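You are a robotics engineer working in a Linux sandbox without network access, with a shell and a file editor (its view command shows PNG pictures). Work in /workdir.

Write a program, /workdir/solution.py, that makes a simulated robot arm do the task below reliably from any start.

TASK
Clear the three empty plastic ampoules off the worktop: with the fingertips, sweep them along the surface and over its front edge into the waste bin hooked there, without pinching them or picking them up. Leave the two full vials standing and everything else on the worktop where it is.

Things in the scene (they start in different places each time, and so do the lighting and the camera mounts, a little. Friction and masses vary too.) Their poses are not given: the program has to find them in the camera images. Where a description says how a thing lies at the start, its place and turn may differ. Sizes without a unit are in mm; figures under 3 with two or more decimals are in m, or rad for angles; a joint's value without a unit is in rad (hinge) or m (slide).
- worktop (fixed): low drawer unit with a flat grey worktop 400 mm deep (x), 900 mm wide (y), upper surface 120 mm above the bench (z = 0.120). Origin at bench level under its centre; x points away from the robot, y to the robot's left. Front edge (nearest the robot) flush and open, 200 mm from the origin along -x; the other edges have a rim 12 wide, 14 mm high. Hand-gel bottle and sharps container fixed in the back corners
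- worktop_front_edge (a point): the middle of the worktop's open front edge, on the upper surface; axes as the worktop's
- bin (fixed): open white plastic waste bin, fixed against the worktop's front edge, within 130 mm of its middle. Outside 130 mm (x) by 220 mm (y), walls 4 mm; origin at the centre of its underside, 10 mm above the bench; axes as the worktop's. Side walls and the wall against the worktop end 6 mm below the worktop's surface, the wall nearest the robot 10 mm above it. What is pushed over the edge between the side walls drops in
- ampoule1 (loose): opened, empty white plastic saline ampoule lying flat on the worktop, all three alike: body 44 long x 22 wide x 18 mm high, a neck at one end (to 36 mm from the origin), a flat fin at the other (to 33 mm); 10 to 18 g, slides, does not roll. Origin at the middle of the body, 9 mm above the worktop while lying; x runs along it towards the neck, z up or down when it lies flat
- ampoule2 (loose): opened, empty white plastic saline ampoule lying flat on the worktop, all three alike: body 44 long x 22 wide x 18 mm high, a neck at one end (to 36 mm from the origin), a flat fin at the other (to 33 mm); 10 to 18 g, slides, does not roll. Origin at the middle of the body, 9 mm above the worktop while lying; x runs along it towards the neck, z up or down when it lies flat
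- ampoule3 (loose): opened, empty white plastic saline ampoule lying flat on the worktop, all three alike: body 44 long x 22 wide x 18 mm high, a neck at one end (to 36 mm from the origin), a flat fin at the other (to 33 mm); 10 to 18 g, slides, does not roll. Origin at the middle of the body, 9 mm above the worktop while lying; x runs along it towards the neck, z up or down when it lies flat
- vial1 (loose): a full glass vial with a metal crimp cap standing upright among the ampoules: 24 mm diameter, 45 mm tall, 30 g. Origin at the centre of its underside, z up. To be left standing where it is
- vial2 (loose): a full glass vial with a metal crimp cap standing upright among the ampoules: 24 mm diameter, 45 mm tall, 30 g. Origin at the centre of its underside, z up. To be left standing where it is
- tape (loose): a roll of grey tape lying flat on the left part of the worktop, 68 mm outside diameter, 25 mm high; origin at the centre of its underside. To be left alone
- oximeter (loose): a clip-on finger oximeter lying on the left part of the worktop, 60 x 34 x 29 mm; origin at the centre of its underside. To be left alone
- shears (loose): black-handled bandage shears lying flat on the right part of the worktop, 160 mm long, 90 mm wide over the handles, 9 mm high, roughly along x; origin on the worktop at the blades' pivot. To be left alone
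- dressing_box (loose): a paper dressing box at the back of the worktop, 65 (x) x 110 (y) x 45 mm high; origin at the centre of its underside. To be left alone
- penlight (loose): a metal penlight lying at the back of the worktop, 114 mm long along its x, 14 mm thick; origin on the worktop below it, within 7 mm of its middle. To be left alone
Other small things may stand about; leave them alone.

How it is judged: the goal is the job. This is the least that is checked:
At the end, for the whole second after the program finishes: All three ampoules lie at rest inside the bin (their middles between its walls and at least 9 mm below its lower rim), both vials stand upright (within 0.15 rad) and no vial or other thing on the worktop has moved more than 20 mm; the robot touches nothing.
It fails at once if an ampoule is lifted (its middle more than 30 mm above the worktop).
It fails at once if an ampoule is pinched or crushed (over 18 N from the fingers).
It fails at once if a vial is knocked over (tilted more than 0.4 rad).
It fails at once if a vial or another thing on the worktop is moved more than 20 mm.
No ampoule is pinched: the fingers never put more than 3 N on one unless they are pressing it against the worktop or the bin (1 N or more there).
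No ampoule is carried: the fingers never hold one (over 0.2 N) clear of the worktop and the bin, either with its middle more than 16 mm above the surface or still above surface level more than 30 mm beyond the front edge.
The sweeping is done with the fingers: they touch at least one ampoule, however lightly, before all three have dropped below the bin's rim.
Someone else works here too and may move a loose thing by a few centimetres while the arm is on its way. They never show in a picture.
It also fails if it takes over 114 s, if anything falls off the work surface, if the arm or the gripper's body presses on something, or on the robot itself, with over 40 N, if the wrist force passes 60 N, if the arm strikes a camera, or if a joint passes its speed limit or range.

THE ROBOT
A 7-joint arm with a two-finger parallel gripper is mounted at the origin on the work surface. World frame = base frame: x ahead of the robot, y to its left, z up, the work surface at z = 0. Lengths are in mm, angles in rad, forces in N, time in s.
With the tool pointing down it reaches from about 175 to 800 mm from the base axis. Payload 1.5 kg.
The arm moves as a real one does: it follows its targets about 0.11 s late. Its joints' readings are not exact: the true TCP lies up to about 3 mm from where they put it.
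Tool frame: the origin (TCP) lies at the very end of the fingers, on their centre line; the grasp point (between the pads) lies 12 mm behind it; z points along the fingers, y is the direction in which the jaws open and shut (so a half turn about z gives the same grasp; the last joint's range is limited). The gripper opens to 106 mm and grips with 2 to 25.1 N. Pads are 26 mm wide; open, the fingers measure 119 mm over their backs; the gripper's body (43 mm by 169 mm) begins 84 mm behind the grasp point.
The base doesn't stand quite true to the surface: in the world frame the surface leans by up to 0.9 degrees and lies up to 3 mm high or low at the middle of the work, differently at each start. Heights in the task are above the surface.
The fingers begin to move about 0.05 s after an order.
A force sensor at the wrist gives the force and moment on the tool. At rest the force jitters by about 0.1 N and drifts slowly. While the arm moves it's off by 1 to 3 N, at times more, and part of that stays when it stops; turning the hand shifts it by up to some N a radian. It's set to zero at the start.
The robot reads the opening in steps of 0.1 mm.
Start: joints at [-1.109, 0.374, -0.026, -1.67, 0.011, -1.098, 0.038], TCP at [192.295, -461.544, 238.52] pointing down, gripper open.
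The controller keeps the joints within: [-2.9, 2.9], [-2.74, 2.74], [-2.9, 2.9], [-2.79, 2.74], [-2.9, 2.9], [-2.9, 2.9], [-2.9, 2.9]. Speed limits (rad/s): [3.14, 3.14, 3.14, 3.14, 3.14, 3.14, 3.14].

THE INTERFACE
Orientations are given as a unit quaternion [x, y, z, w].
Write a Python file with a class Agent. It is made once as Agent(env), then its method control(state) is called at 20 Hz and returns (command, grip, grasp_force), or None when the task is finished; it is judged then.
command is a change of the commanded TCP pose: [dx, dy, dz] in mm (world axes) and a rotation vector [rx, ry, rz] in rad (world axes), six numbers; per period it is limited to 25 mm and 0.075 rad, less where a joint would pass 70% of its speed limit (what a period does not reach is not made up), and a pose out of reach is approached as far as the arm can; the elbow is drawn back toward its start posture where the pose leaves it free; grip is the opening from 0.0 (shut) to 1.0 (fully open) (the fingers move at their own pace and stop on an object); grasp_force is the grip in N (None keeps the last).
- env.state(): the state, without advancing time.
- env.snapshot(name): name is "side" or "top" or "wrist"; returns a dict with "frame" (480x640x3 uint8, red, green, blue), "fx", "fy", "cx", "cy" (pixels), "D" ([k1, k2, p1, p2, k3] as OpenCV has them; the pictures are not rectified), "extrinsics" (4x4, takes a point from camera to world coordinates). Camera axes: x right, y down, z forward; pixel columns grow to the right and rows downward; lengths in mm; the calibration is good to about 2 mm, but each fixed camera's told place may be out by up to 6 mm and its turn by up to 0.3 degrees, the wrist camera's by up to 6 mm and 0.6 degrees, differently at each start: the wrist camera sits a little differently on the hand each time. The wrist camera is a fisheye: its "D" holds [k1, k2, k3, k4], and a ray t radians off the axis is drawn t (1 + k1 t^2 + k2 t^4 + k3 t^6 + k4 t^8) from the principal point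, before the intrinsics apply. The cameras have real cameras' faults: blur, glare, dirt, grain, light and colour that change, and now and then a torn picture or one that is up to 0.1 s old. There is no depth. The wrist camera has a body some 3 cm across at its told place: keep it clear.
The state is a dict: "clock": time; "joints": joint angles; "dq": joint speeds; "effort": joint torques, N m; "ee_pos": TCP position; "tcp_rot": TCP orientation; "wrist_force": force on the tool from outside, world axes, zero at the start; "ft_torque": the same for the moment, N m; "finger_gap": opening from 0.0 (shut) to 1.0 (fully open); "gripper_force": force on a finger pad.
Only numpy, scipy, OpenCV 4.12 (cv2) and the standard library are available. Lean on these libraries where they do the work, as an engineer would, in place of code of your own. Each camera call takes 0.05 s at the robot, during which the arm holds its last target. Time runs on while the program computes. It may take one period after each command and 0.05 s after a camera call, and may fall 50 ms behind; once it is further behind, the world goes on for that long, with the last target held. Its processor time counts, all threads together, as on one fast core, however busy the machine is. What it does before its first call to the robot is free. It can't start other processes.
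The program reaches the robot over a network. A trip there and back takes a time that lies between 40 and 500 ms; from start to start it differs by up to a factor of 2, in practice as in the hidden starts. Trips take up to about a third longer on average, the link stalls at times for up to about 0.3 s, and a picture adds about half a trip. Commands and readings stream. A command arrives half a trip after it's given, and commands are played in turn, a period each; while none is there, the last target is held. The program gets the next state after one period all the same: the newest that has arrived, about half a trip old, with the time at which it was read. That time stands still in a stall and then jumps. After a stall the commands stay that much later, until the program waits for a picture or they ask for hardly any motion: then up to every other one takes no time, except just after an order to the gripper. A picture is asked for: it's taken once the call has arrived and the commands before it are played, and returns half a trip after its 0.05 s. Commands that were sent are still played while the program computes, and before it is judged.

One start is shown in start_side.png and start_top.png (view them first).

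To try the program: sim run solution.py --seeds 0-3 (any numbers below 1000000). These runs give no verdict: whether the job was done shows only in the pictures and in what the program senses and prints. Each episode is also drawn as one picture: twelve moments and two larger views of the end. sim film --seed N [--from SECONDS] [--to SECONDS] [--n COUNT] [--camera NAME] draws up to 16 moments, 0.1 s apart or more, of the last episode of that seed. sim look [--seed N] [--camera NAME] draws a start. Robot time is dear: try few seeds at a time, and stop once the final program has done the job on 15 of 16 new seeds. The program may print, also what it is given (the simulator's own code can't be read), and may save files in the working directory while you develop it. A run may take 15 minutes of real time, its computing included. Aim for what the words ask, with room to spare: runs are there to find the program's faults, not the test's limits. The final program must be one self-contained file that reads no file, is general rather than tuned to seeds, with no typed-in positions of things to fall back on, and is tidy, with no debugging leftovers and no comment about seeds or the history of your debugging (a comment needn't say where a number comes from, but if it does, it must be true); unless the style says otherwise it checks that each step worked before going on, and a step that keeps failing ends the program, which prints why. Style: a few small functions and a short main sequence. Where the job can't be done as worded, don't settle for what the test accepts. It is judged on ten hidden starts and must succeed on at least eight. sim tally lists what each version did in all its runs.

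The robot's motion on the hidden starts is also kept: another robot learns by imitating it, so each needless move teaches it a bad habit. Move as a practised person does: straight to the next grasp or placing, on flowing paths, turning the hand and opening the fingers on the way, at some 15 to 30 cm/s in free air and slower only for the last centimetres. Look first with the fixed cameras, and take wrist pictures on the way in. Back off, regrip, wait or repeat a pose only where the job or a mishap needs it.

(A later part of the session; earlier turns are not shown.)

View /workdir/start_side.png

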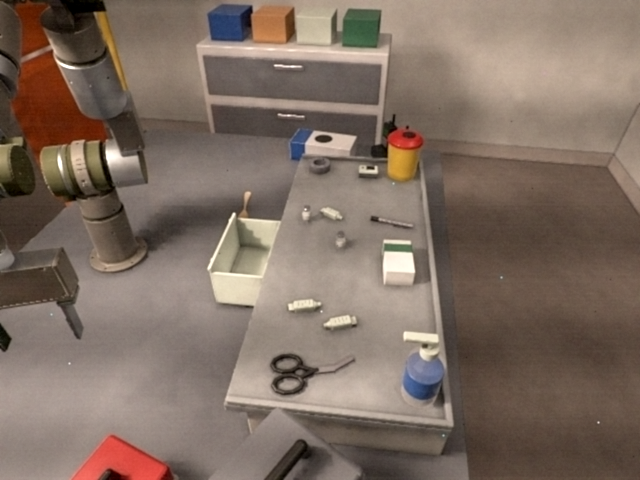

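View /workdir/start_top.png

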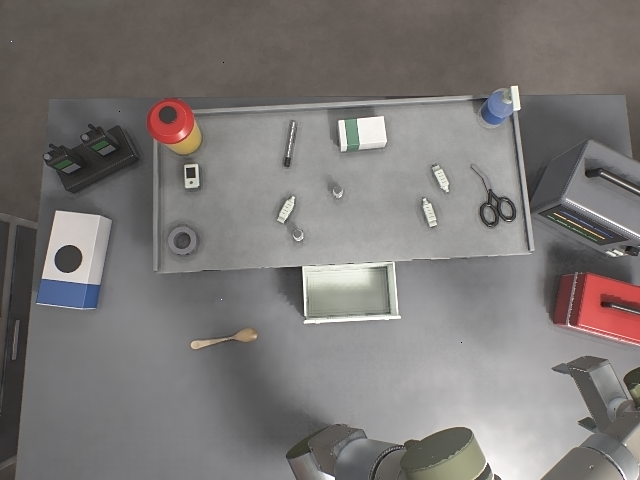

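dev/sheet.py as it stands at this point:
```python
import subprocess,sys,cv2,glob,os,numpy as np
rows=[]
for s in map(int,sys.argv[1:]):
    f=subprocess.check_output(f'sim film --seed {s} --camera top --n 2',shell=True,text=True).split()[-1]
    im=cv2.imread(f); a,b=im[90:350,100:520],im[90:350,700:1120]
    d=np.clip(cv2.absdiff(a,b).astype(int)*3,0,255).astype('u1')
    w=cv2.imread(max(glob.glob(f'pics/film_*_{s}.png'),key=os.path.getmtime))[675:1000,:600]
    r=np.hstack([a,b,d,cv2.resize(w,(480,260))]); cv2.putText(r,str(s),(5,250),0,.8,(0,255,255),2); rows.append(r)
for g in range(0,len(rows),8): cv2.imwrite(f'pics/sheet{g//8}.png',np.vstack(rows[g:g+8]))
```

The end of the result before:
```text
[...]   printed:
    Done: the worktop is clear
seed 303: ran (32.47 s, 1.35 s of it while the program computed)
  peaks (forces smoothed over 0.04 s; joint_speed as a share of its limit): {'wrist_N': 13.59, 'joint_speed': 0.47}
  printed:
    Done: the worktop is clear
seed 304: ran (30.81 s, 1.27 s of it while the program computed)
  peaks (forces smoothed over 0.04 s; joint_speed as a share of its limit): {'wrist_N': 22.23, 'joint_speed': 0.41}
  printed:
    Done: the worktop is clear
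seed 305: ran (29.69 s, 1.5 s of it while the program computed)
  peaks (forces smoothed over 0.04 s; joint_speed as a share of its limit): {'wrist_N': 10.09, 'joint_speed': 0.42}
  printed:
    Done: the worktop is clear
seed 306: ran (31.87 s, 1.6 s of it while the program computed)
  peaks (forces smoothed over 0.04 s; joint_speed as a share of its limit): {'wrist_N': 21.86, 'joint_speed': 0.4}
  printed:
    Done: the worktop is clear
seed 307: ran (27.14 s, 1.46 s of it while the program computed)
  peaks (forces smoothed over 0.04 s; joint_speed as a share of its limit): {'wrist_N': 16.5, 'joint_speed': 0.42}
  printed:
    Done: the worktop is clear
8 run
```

```bash
cd /workdir; sim run solution.py --seeds 308-315 | grep -v drawn; python3 dev/sheet.py $(seq 300 315)
python3 - <<'E'
import cv2,glob,os,numpy as np
t=[cv2.resize(cv2.imread(max(glob.glob(f'pics/film_*_{s}.png'),key=os.path.getmtime))[805:975,210:390],(400,378),interpolation=cv2.INTER_CUBIC) for s in range(300,316)]
cv2.imwrite('pics/a.png',np.vstack([np.hstack(t[i:i+4]) for i in range(0,16,4)]))
E
sim tally; grep -n -i "seed\|debug\|open(\|pickle" solution.py
```

View /workdir/pics/sheet0.png

View /workdir/pics/sheet1.png

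View /workdir/pics/a.png

```text
seed 308: ran (36.61 s, 1.34 s of it while the program computed)
  peaks (forces smoothed over 0.04 s; joint_speed as a share of its limit): {'wrist_N': 15.11, 'joint_speed': 0.38}
  printed:
    Done: the worktop is clear
seed 309: ran (30.39 s, 1.26 s of it while the program computed)
  peaks (forces smoothed over 0.04 s; joint_speed as a share of its limit): {'wrist_N': 14.51, 'joint_speed': 0.44}
  printed:
    Done: the worktop is clear
seed 310: ran (29.9 s, 1.35 s of it while the program computed)
  peaks (forces smoothed over 0.04 s; joint_speed as a share of its limit): {'wrist_N': 15.23, 'joint_speed': 0.46}
  printed:
    Done: the worktop is clear
seed 311: ran (29.63 s, 1.26 s of it while the program computed)
  peaks (forces smoothed over 0.04 s; joint_speed as a share of its limit): {'wrist_N': 21.87, 'joint_speed': 0.42}
  printed:
    Done: the worktop is clear
seed 312: ran (31.53 s, 1.6 s of it while the program computed)
  peaks (forces smoothed over 0.04 s; joint_speed as a share of its limit): {'wrist_N': 17.1, 'joint_speed': 0.37}
  printed:
    Done: the worktop is clear
seed 313: ran (27.41 s, 1.4 s of it while the program computed)
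  peaks (forces smoothed over 0.04 s; joint_speed as a share of its limit): {'wrist_N': 13.17, 'joint_speed': 0.49}
  printed:
    Done: the worktop is clear
seed 314: ran (29.13 s, 1.36 s of it while the program computed)
  peaks (forces smoothed over 0.04 s; joint_speed as a share of its limit): {'wrist_N': 16.75, 'joint_speed': 0.39}
  printed:
    Done: the worktop is clear
seed 315: ran (27.65 s, 1.94 s of it while the program computed)
  peaks (forces smoothed over 0.04 s; joint_speed as a share of its limit): {'wrist_N': 10.65, 'joint_speed': 0.38}
  printed:
    Done: the worktop is clear
8 run
version 1, dev/grab.py: 1 runs, on seeds 0; peak wrist force 0 N, highest fall 0 mm
version 2, dev/grab.py: 16 runs, on seeds 0-15; peak wrist force 0 N, highest fall 0 mm
version 3, dev/probe.py: 1 runs, on seeds 0; peak wrist force 15 N, highest fall 46 mm
version 4, dev/dbg.py: 4 runs, on seeds 0-3; peak wrist force 22 N, highest fall 66 mm
version 5, dev/dbg.py: 8 runs, on seeds 4-11; peak wrist force 20 N, highest fall 69 mm
version 6, dev/dbg.py: 4 runs, on seeds 12-15; peak wrist force 9 N, highest fall 50 mm
version 7, dev/dbg.py: 4 runs, on seeds 12-15; peak wrist force 18 N, highest fall 60 mm
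version 8, solution.py: 16 runs, on seeds 100-115; peak wrist force 19 N, highest fall 76 mm
version 9, dev/dbg.py: 1 runs, on seeds 111; peak wrist force 11 N, highest fall 66 mm
version 10, solution.py: 17 runs, on seeds 111,200-215; peak wrist force 20 N, highest fall 76 mm
version 11, dev/dbg.py: 1 runs, on seeds 214; peak wrist force 11 N, highest fall 63 mm
version 12, solution.py as it stands: 16 runs, on seeds 300-315; peak wrist force 22 N, highest fall 78 mm
```

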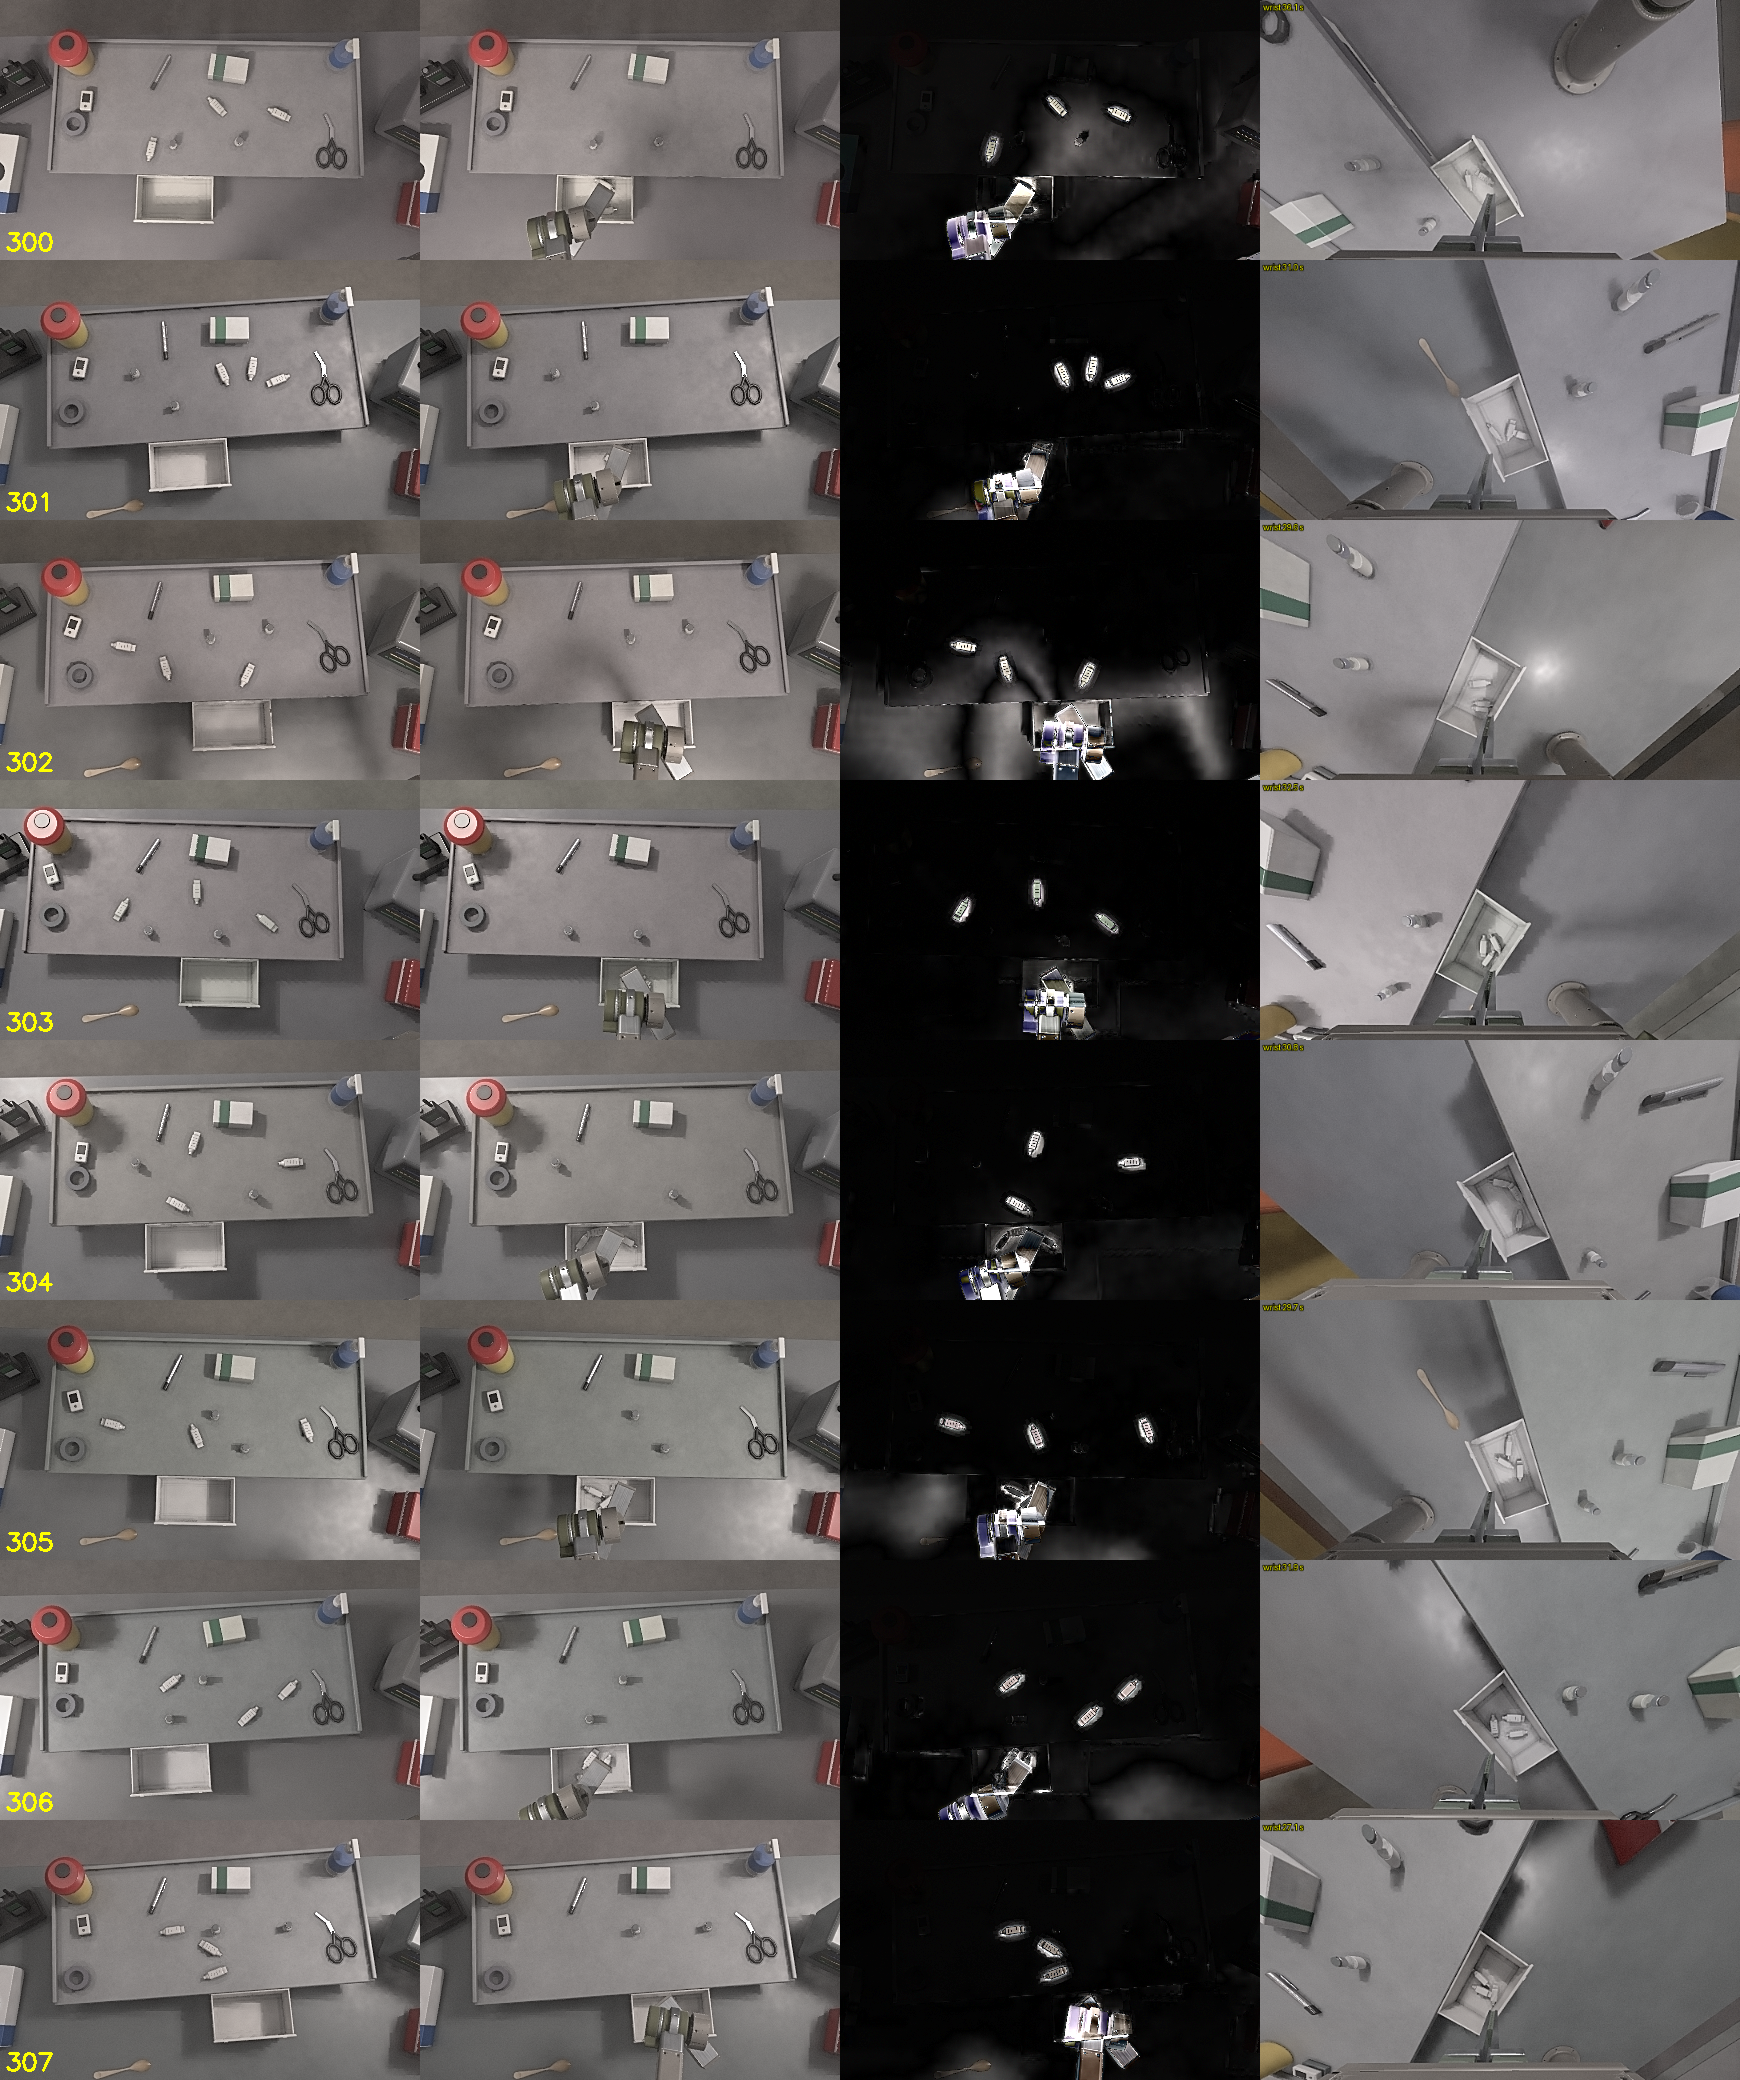

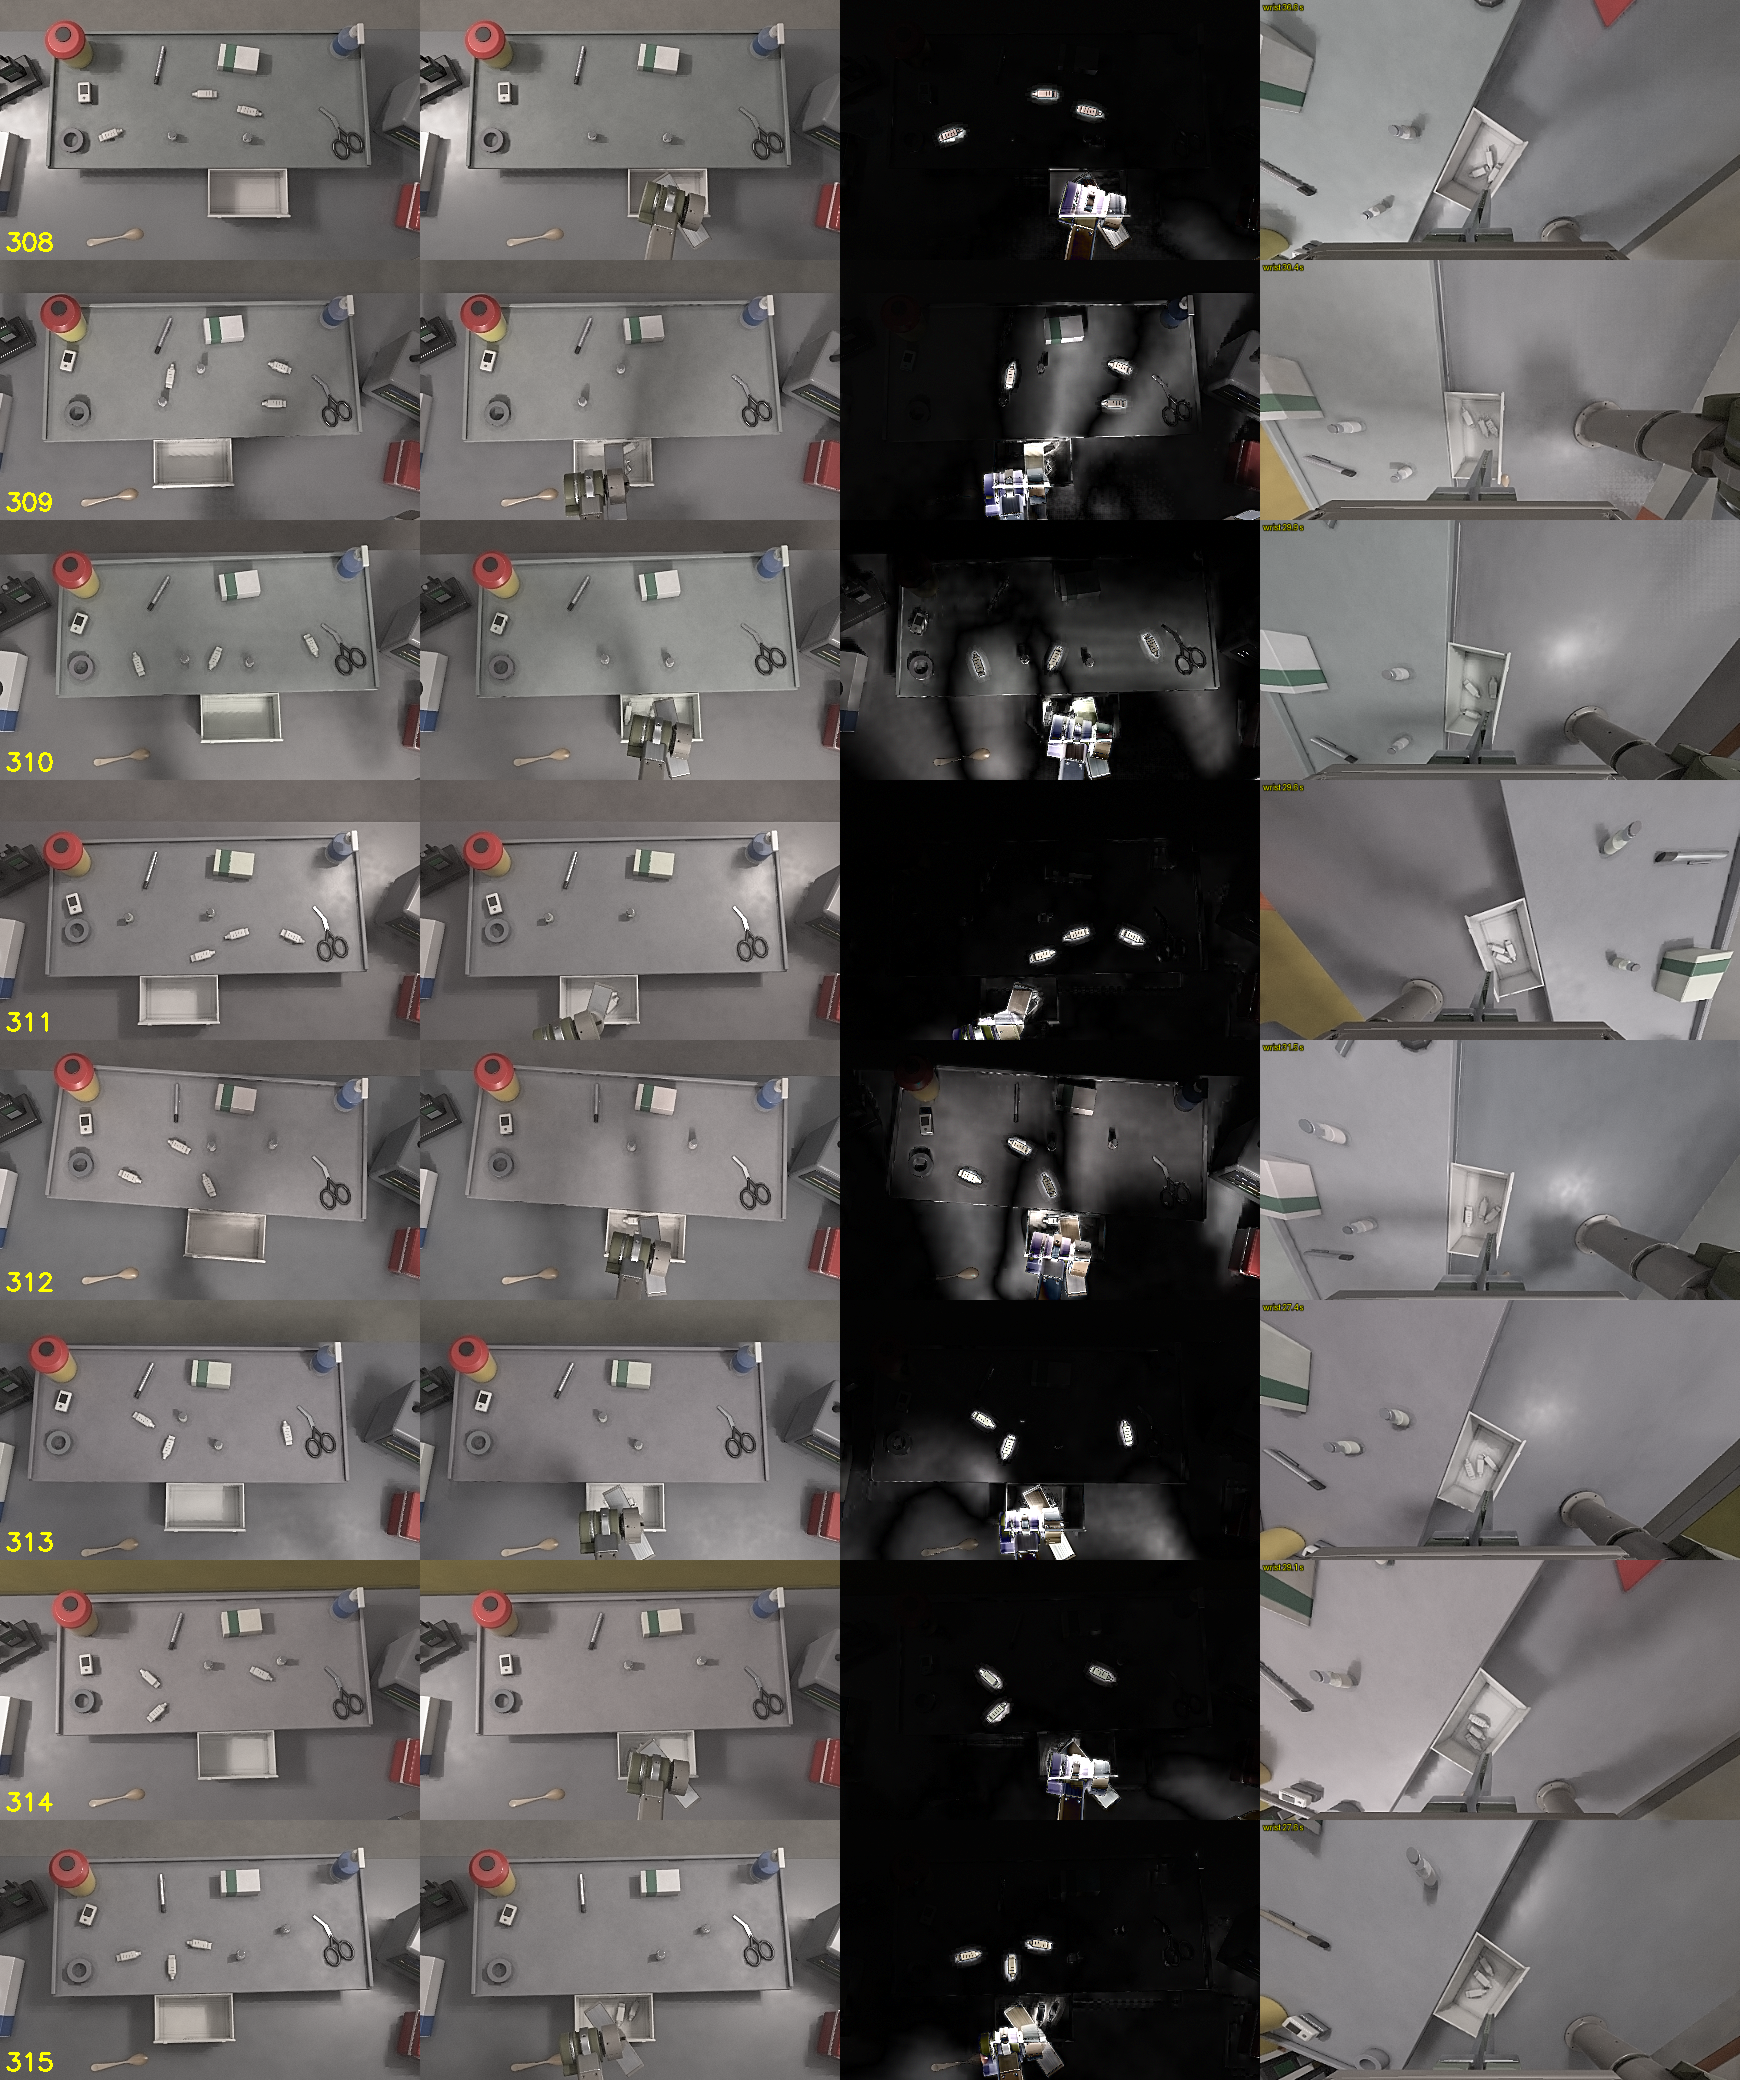

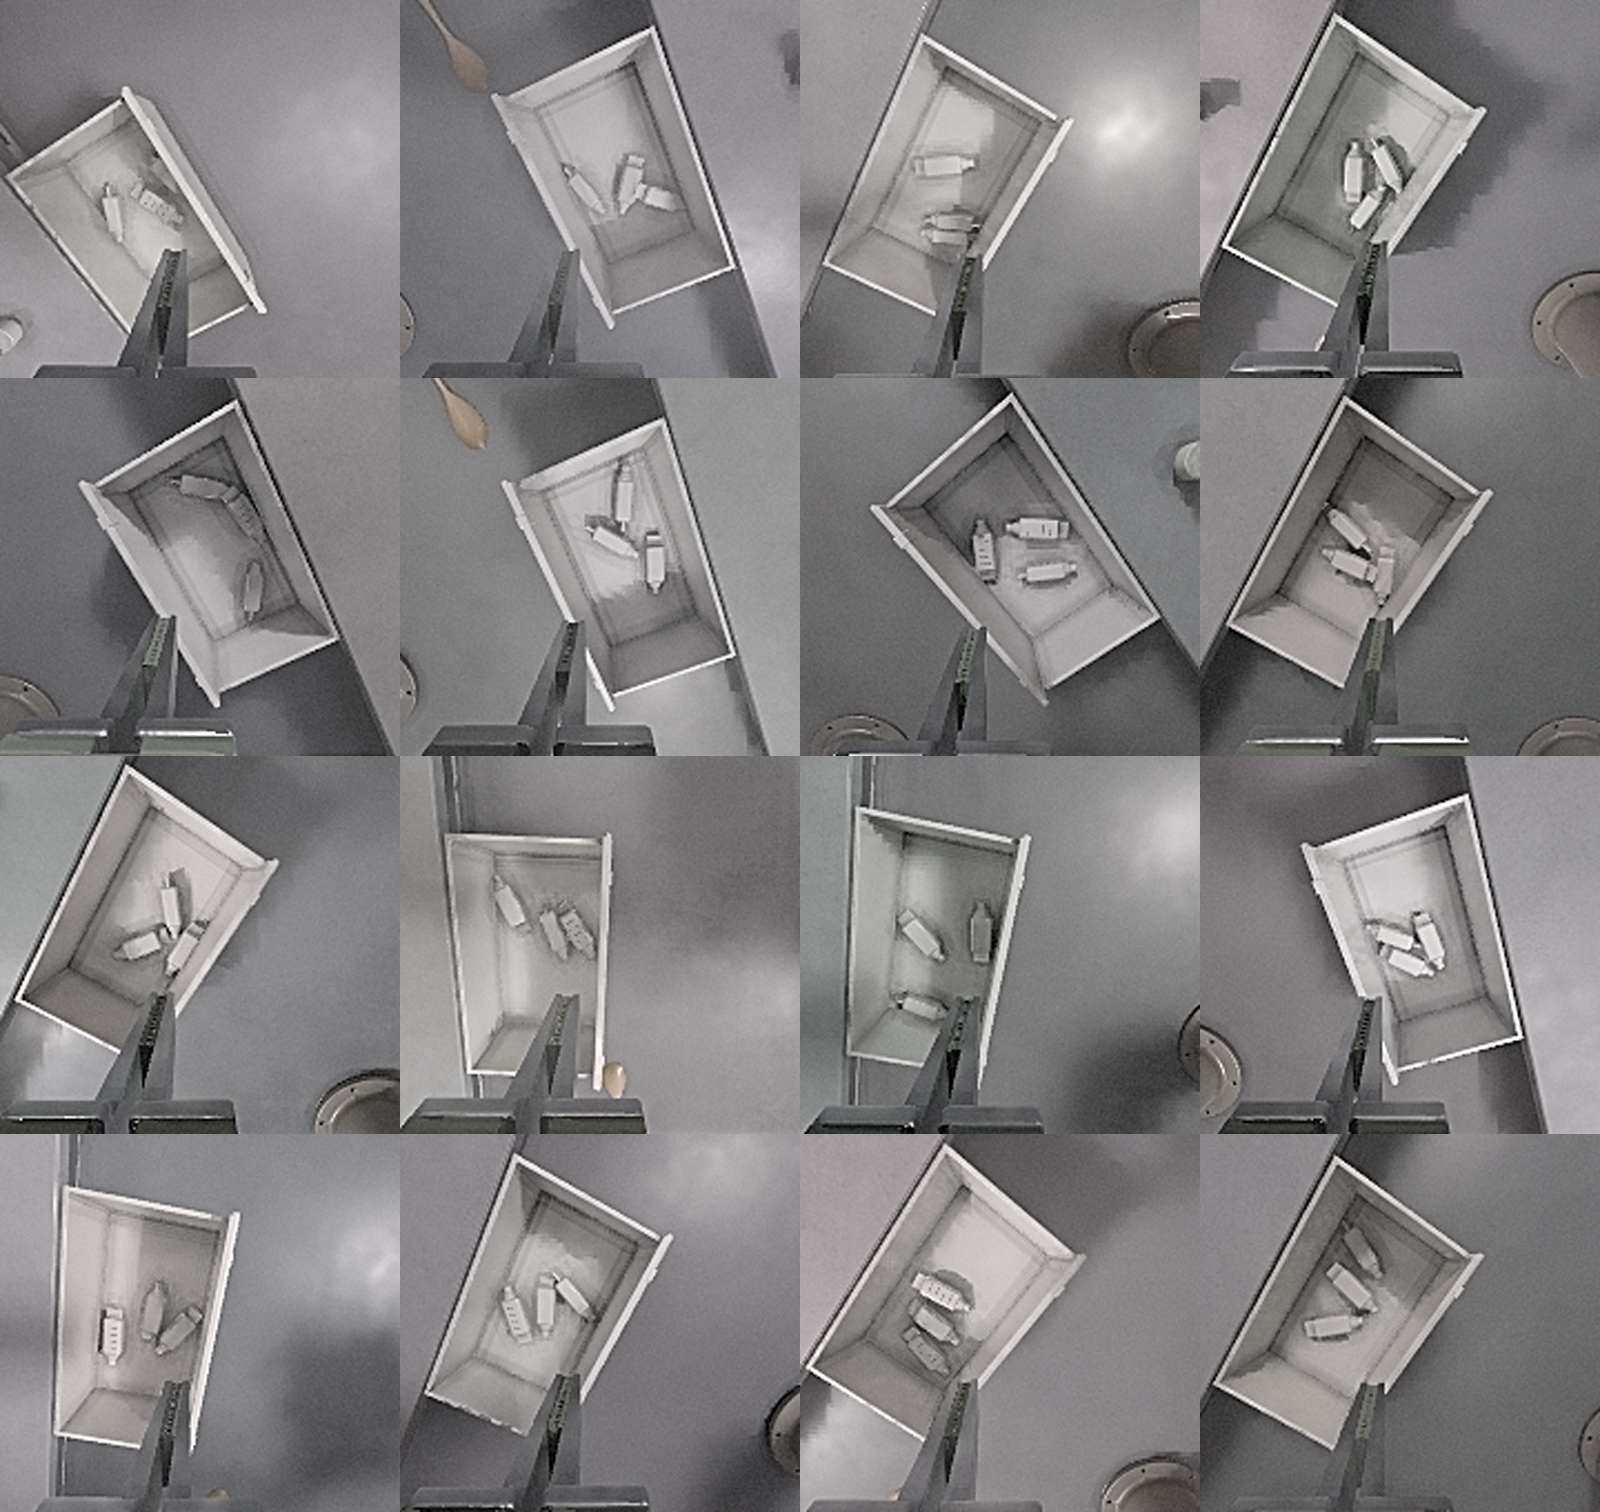

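```bash
cd /workdir; a=$(sim film --seed 300 --camera wrist --n 4 --from 33.6 --to 34.8 | awk '{print $2}'); b=$(sim film --seed 300 --camera side --n 2 | awk '{print $2}'); python3 -c "
import cv2,numpy as np
a,b=cv2.imread('$a'),cv2.imread('$b'); cv2.imwrite('pics/a.png',cv2.resize(np.vstack([a,b]),None,fx=1.4,fy=1.4))"; rm -rf keep __pycache__
```

View /workdir/pics/a.png

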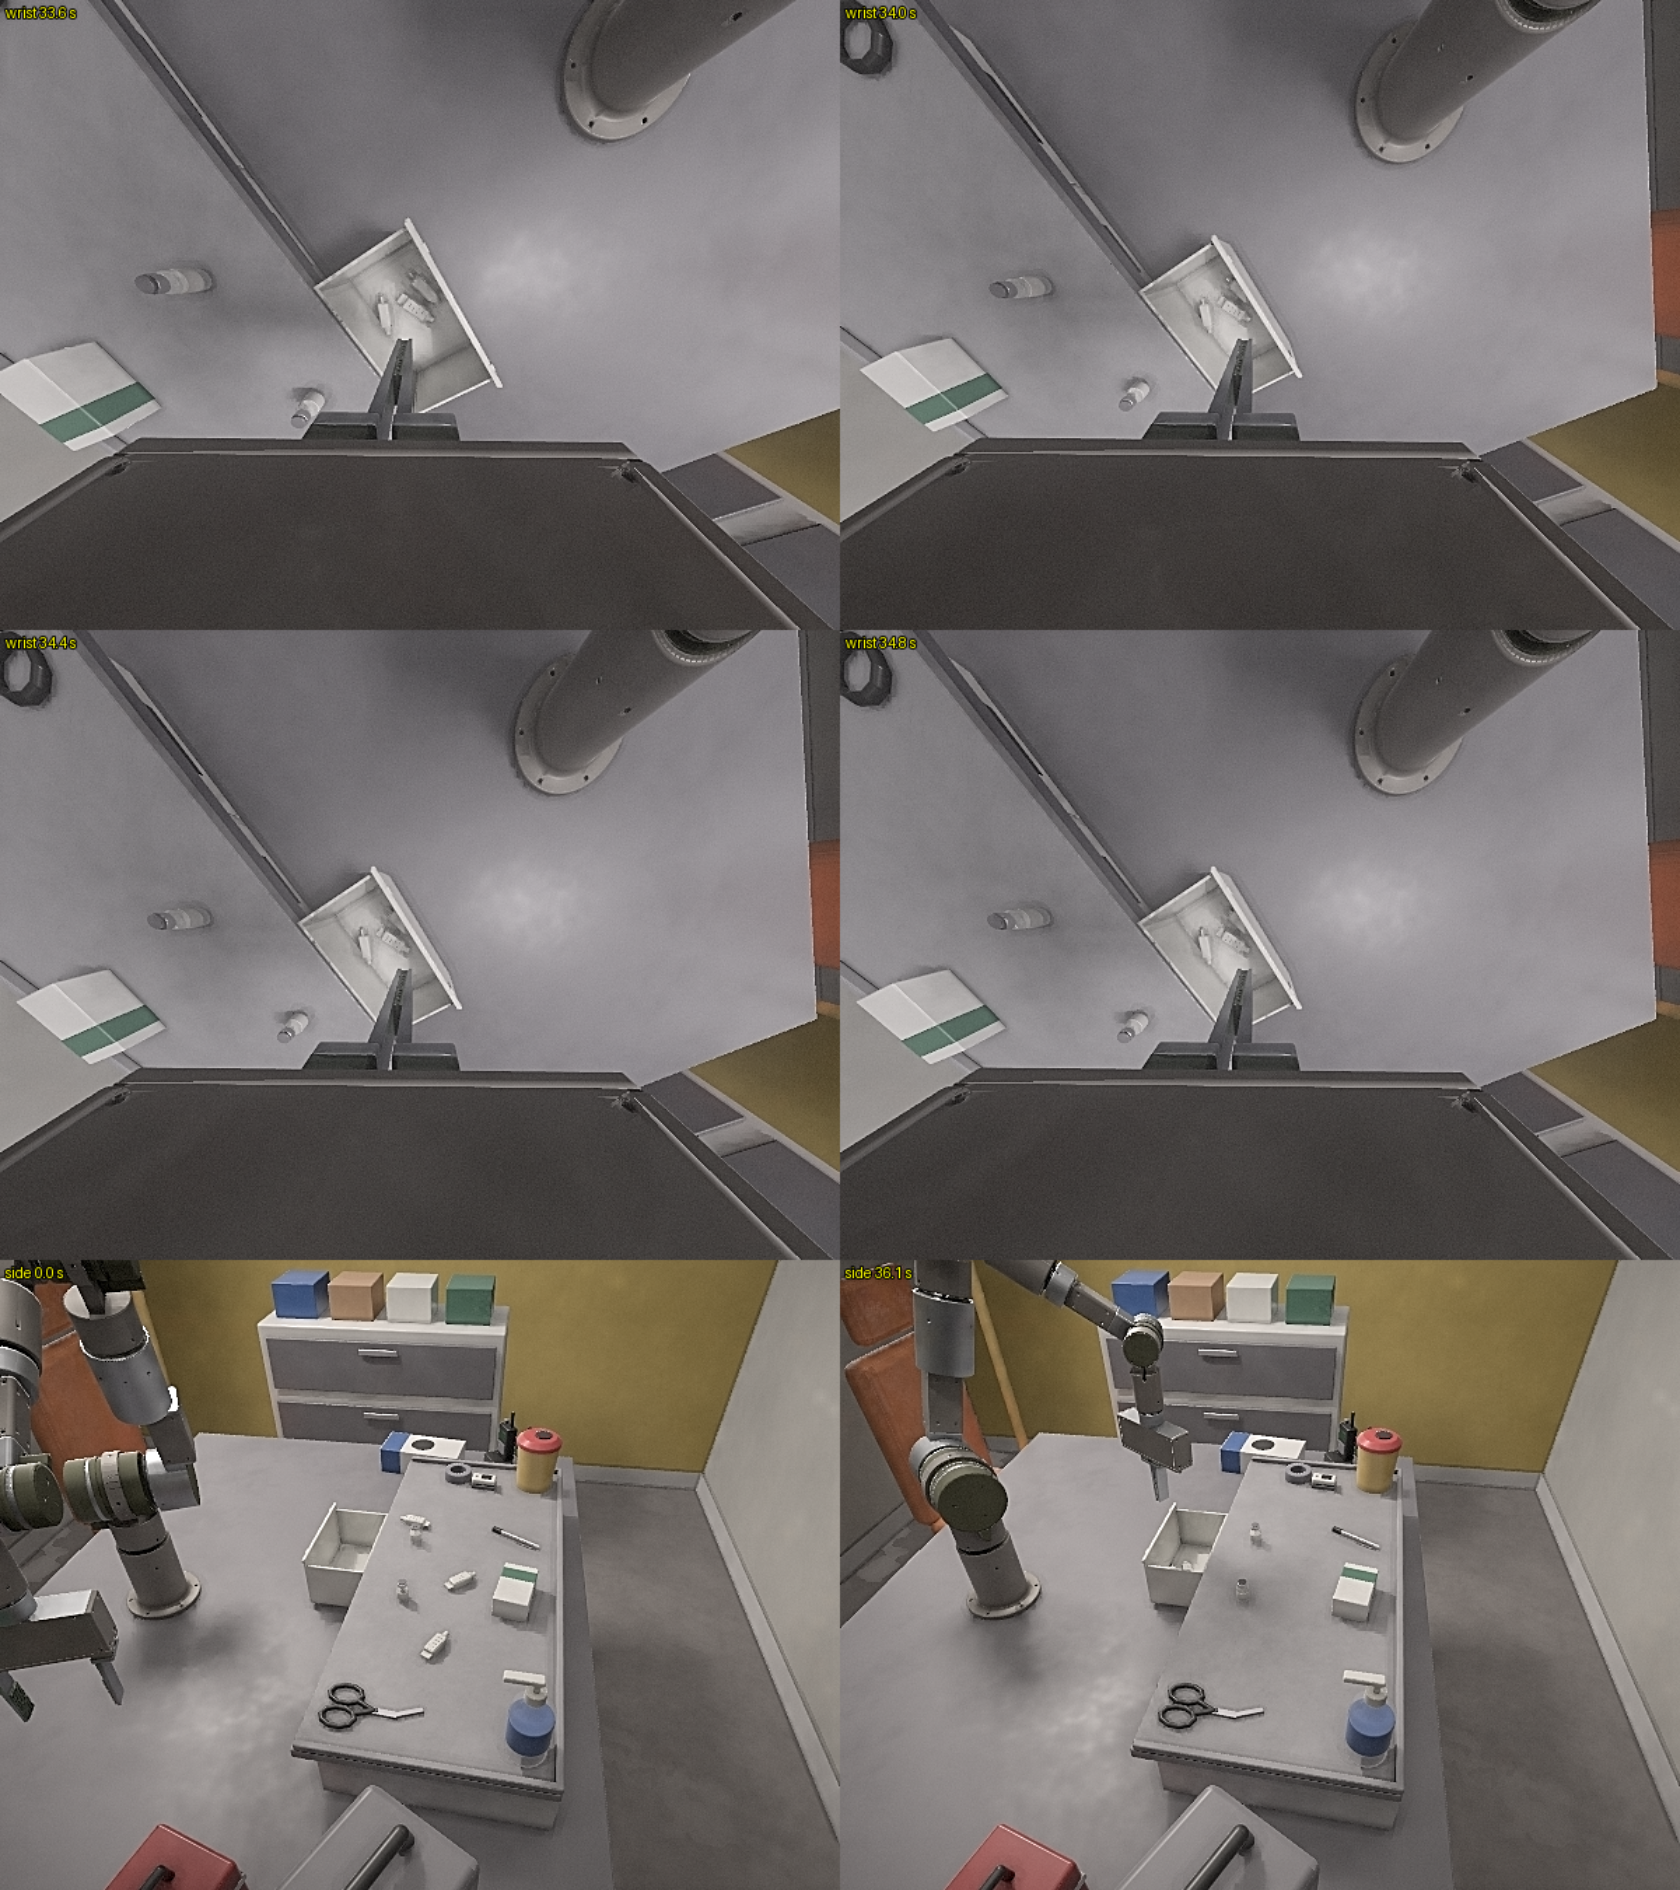

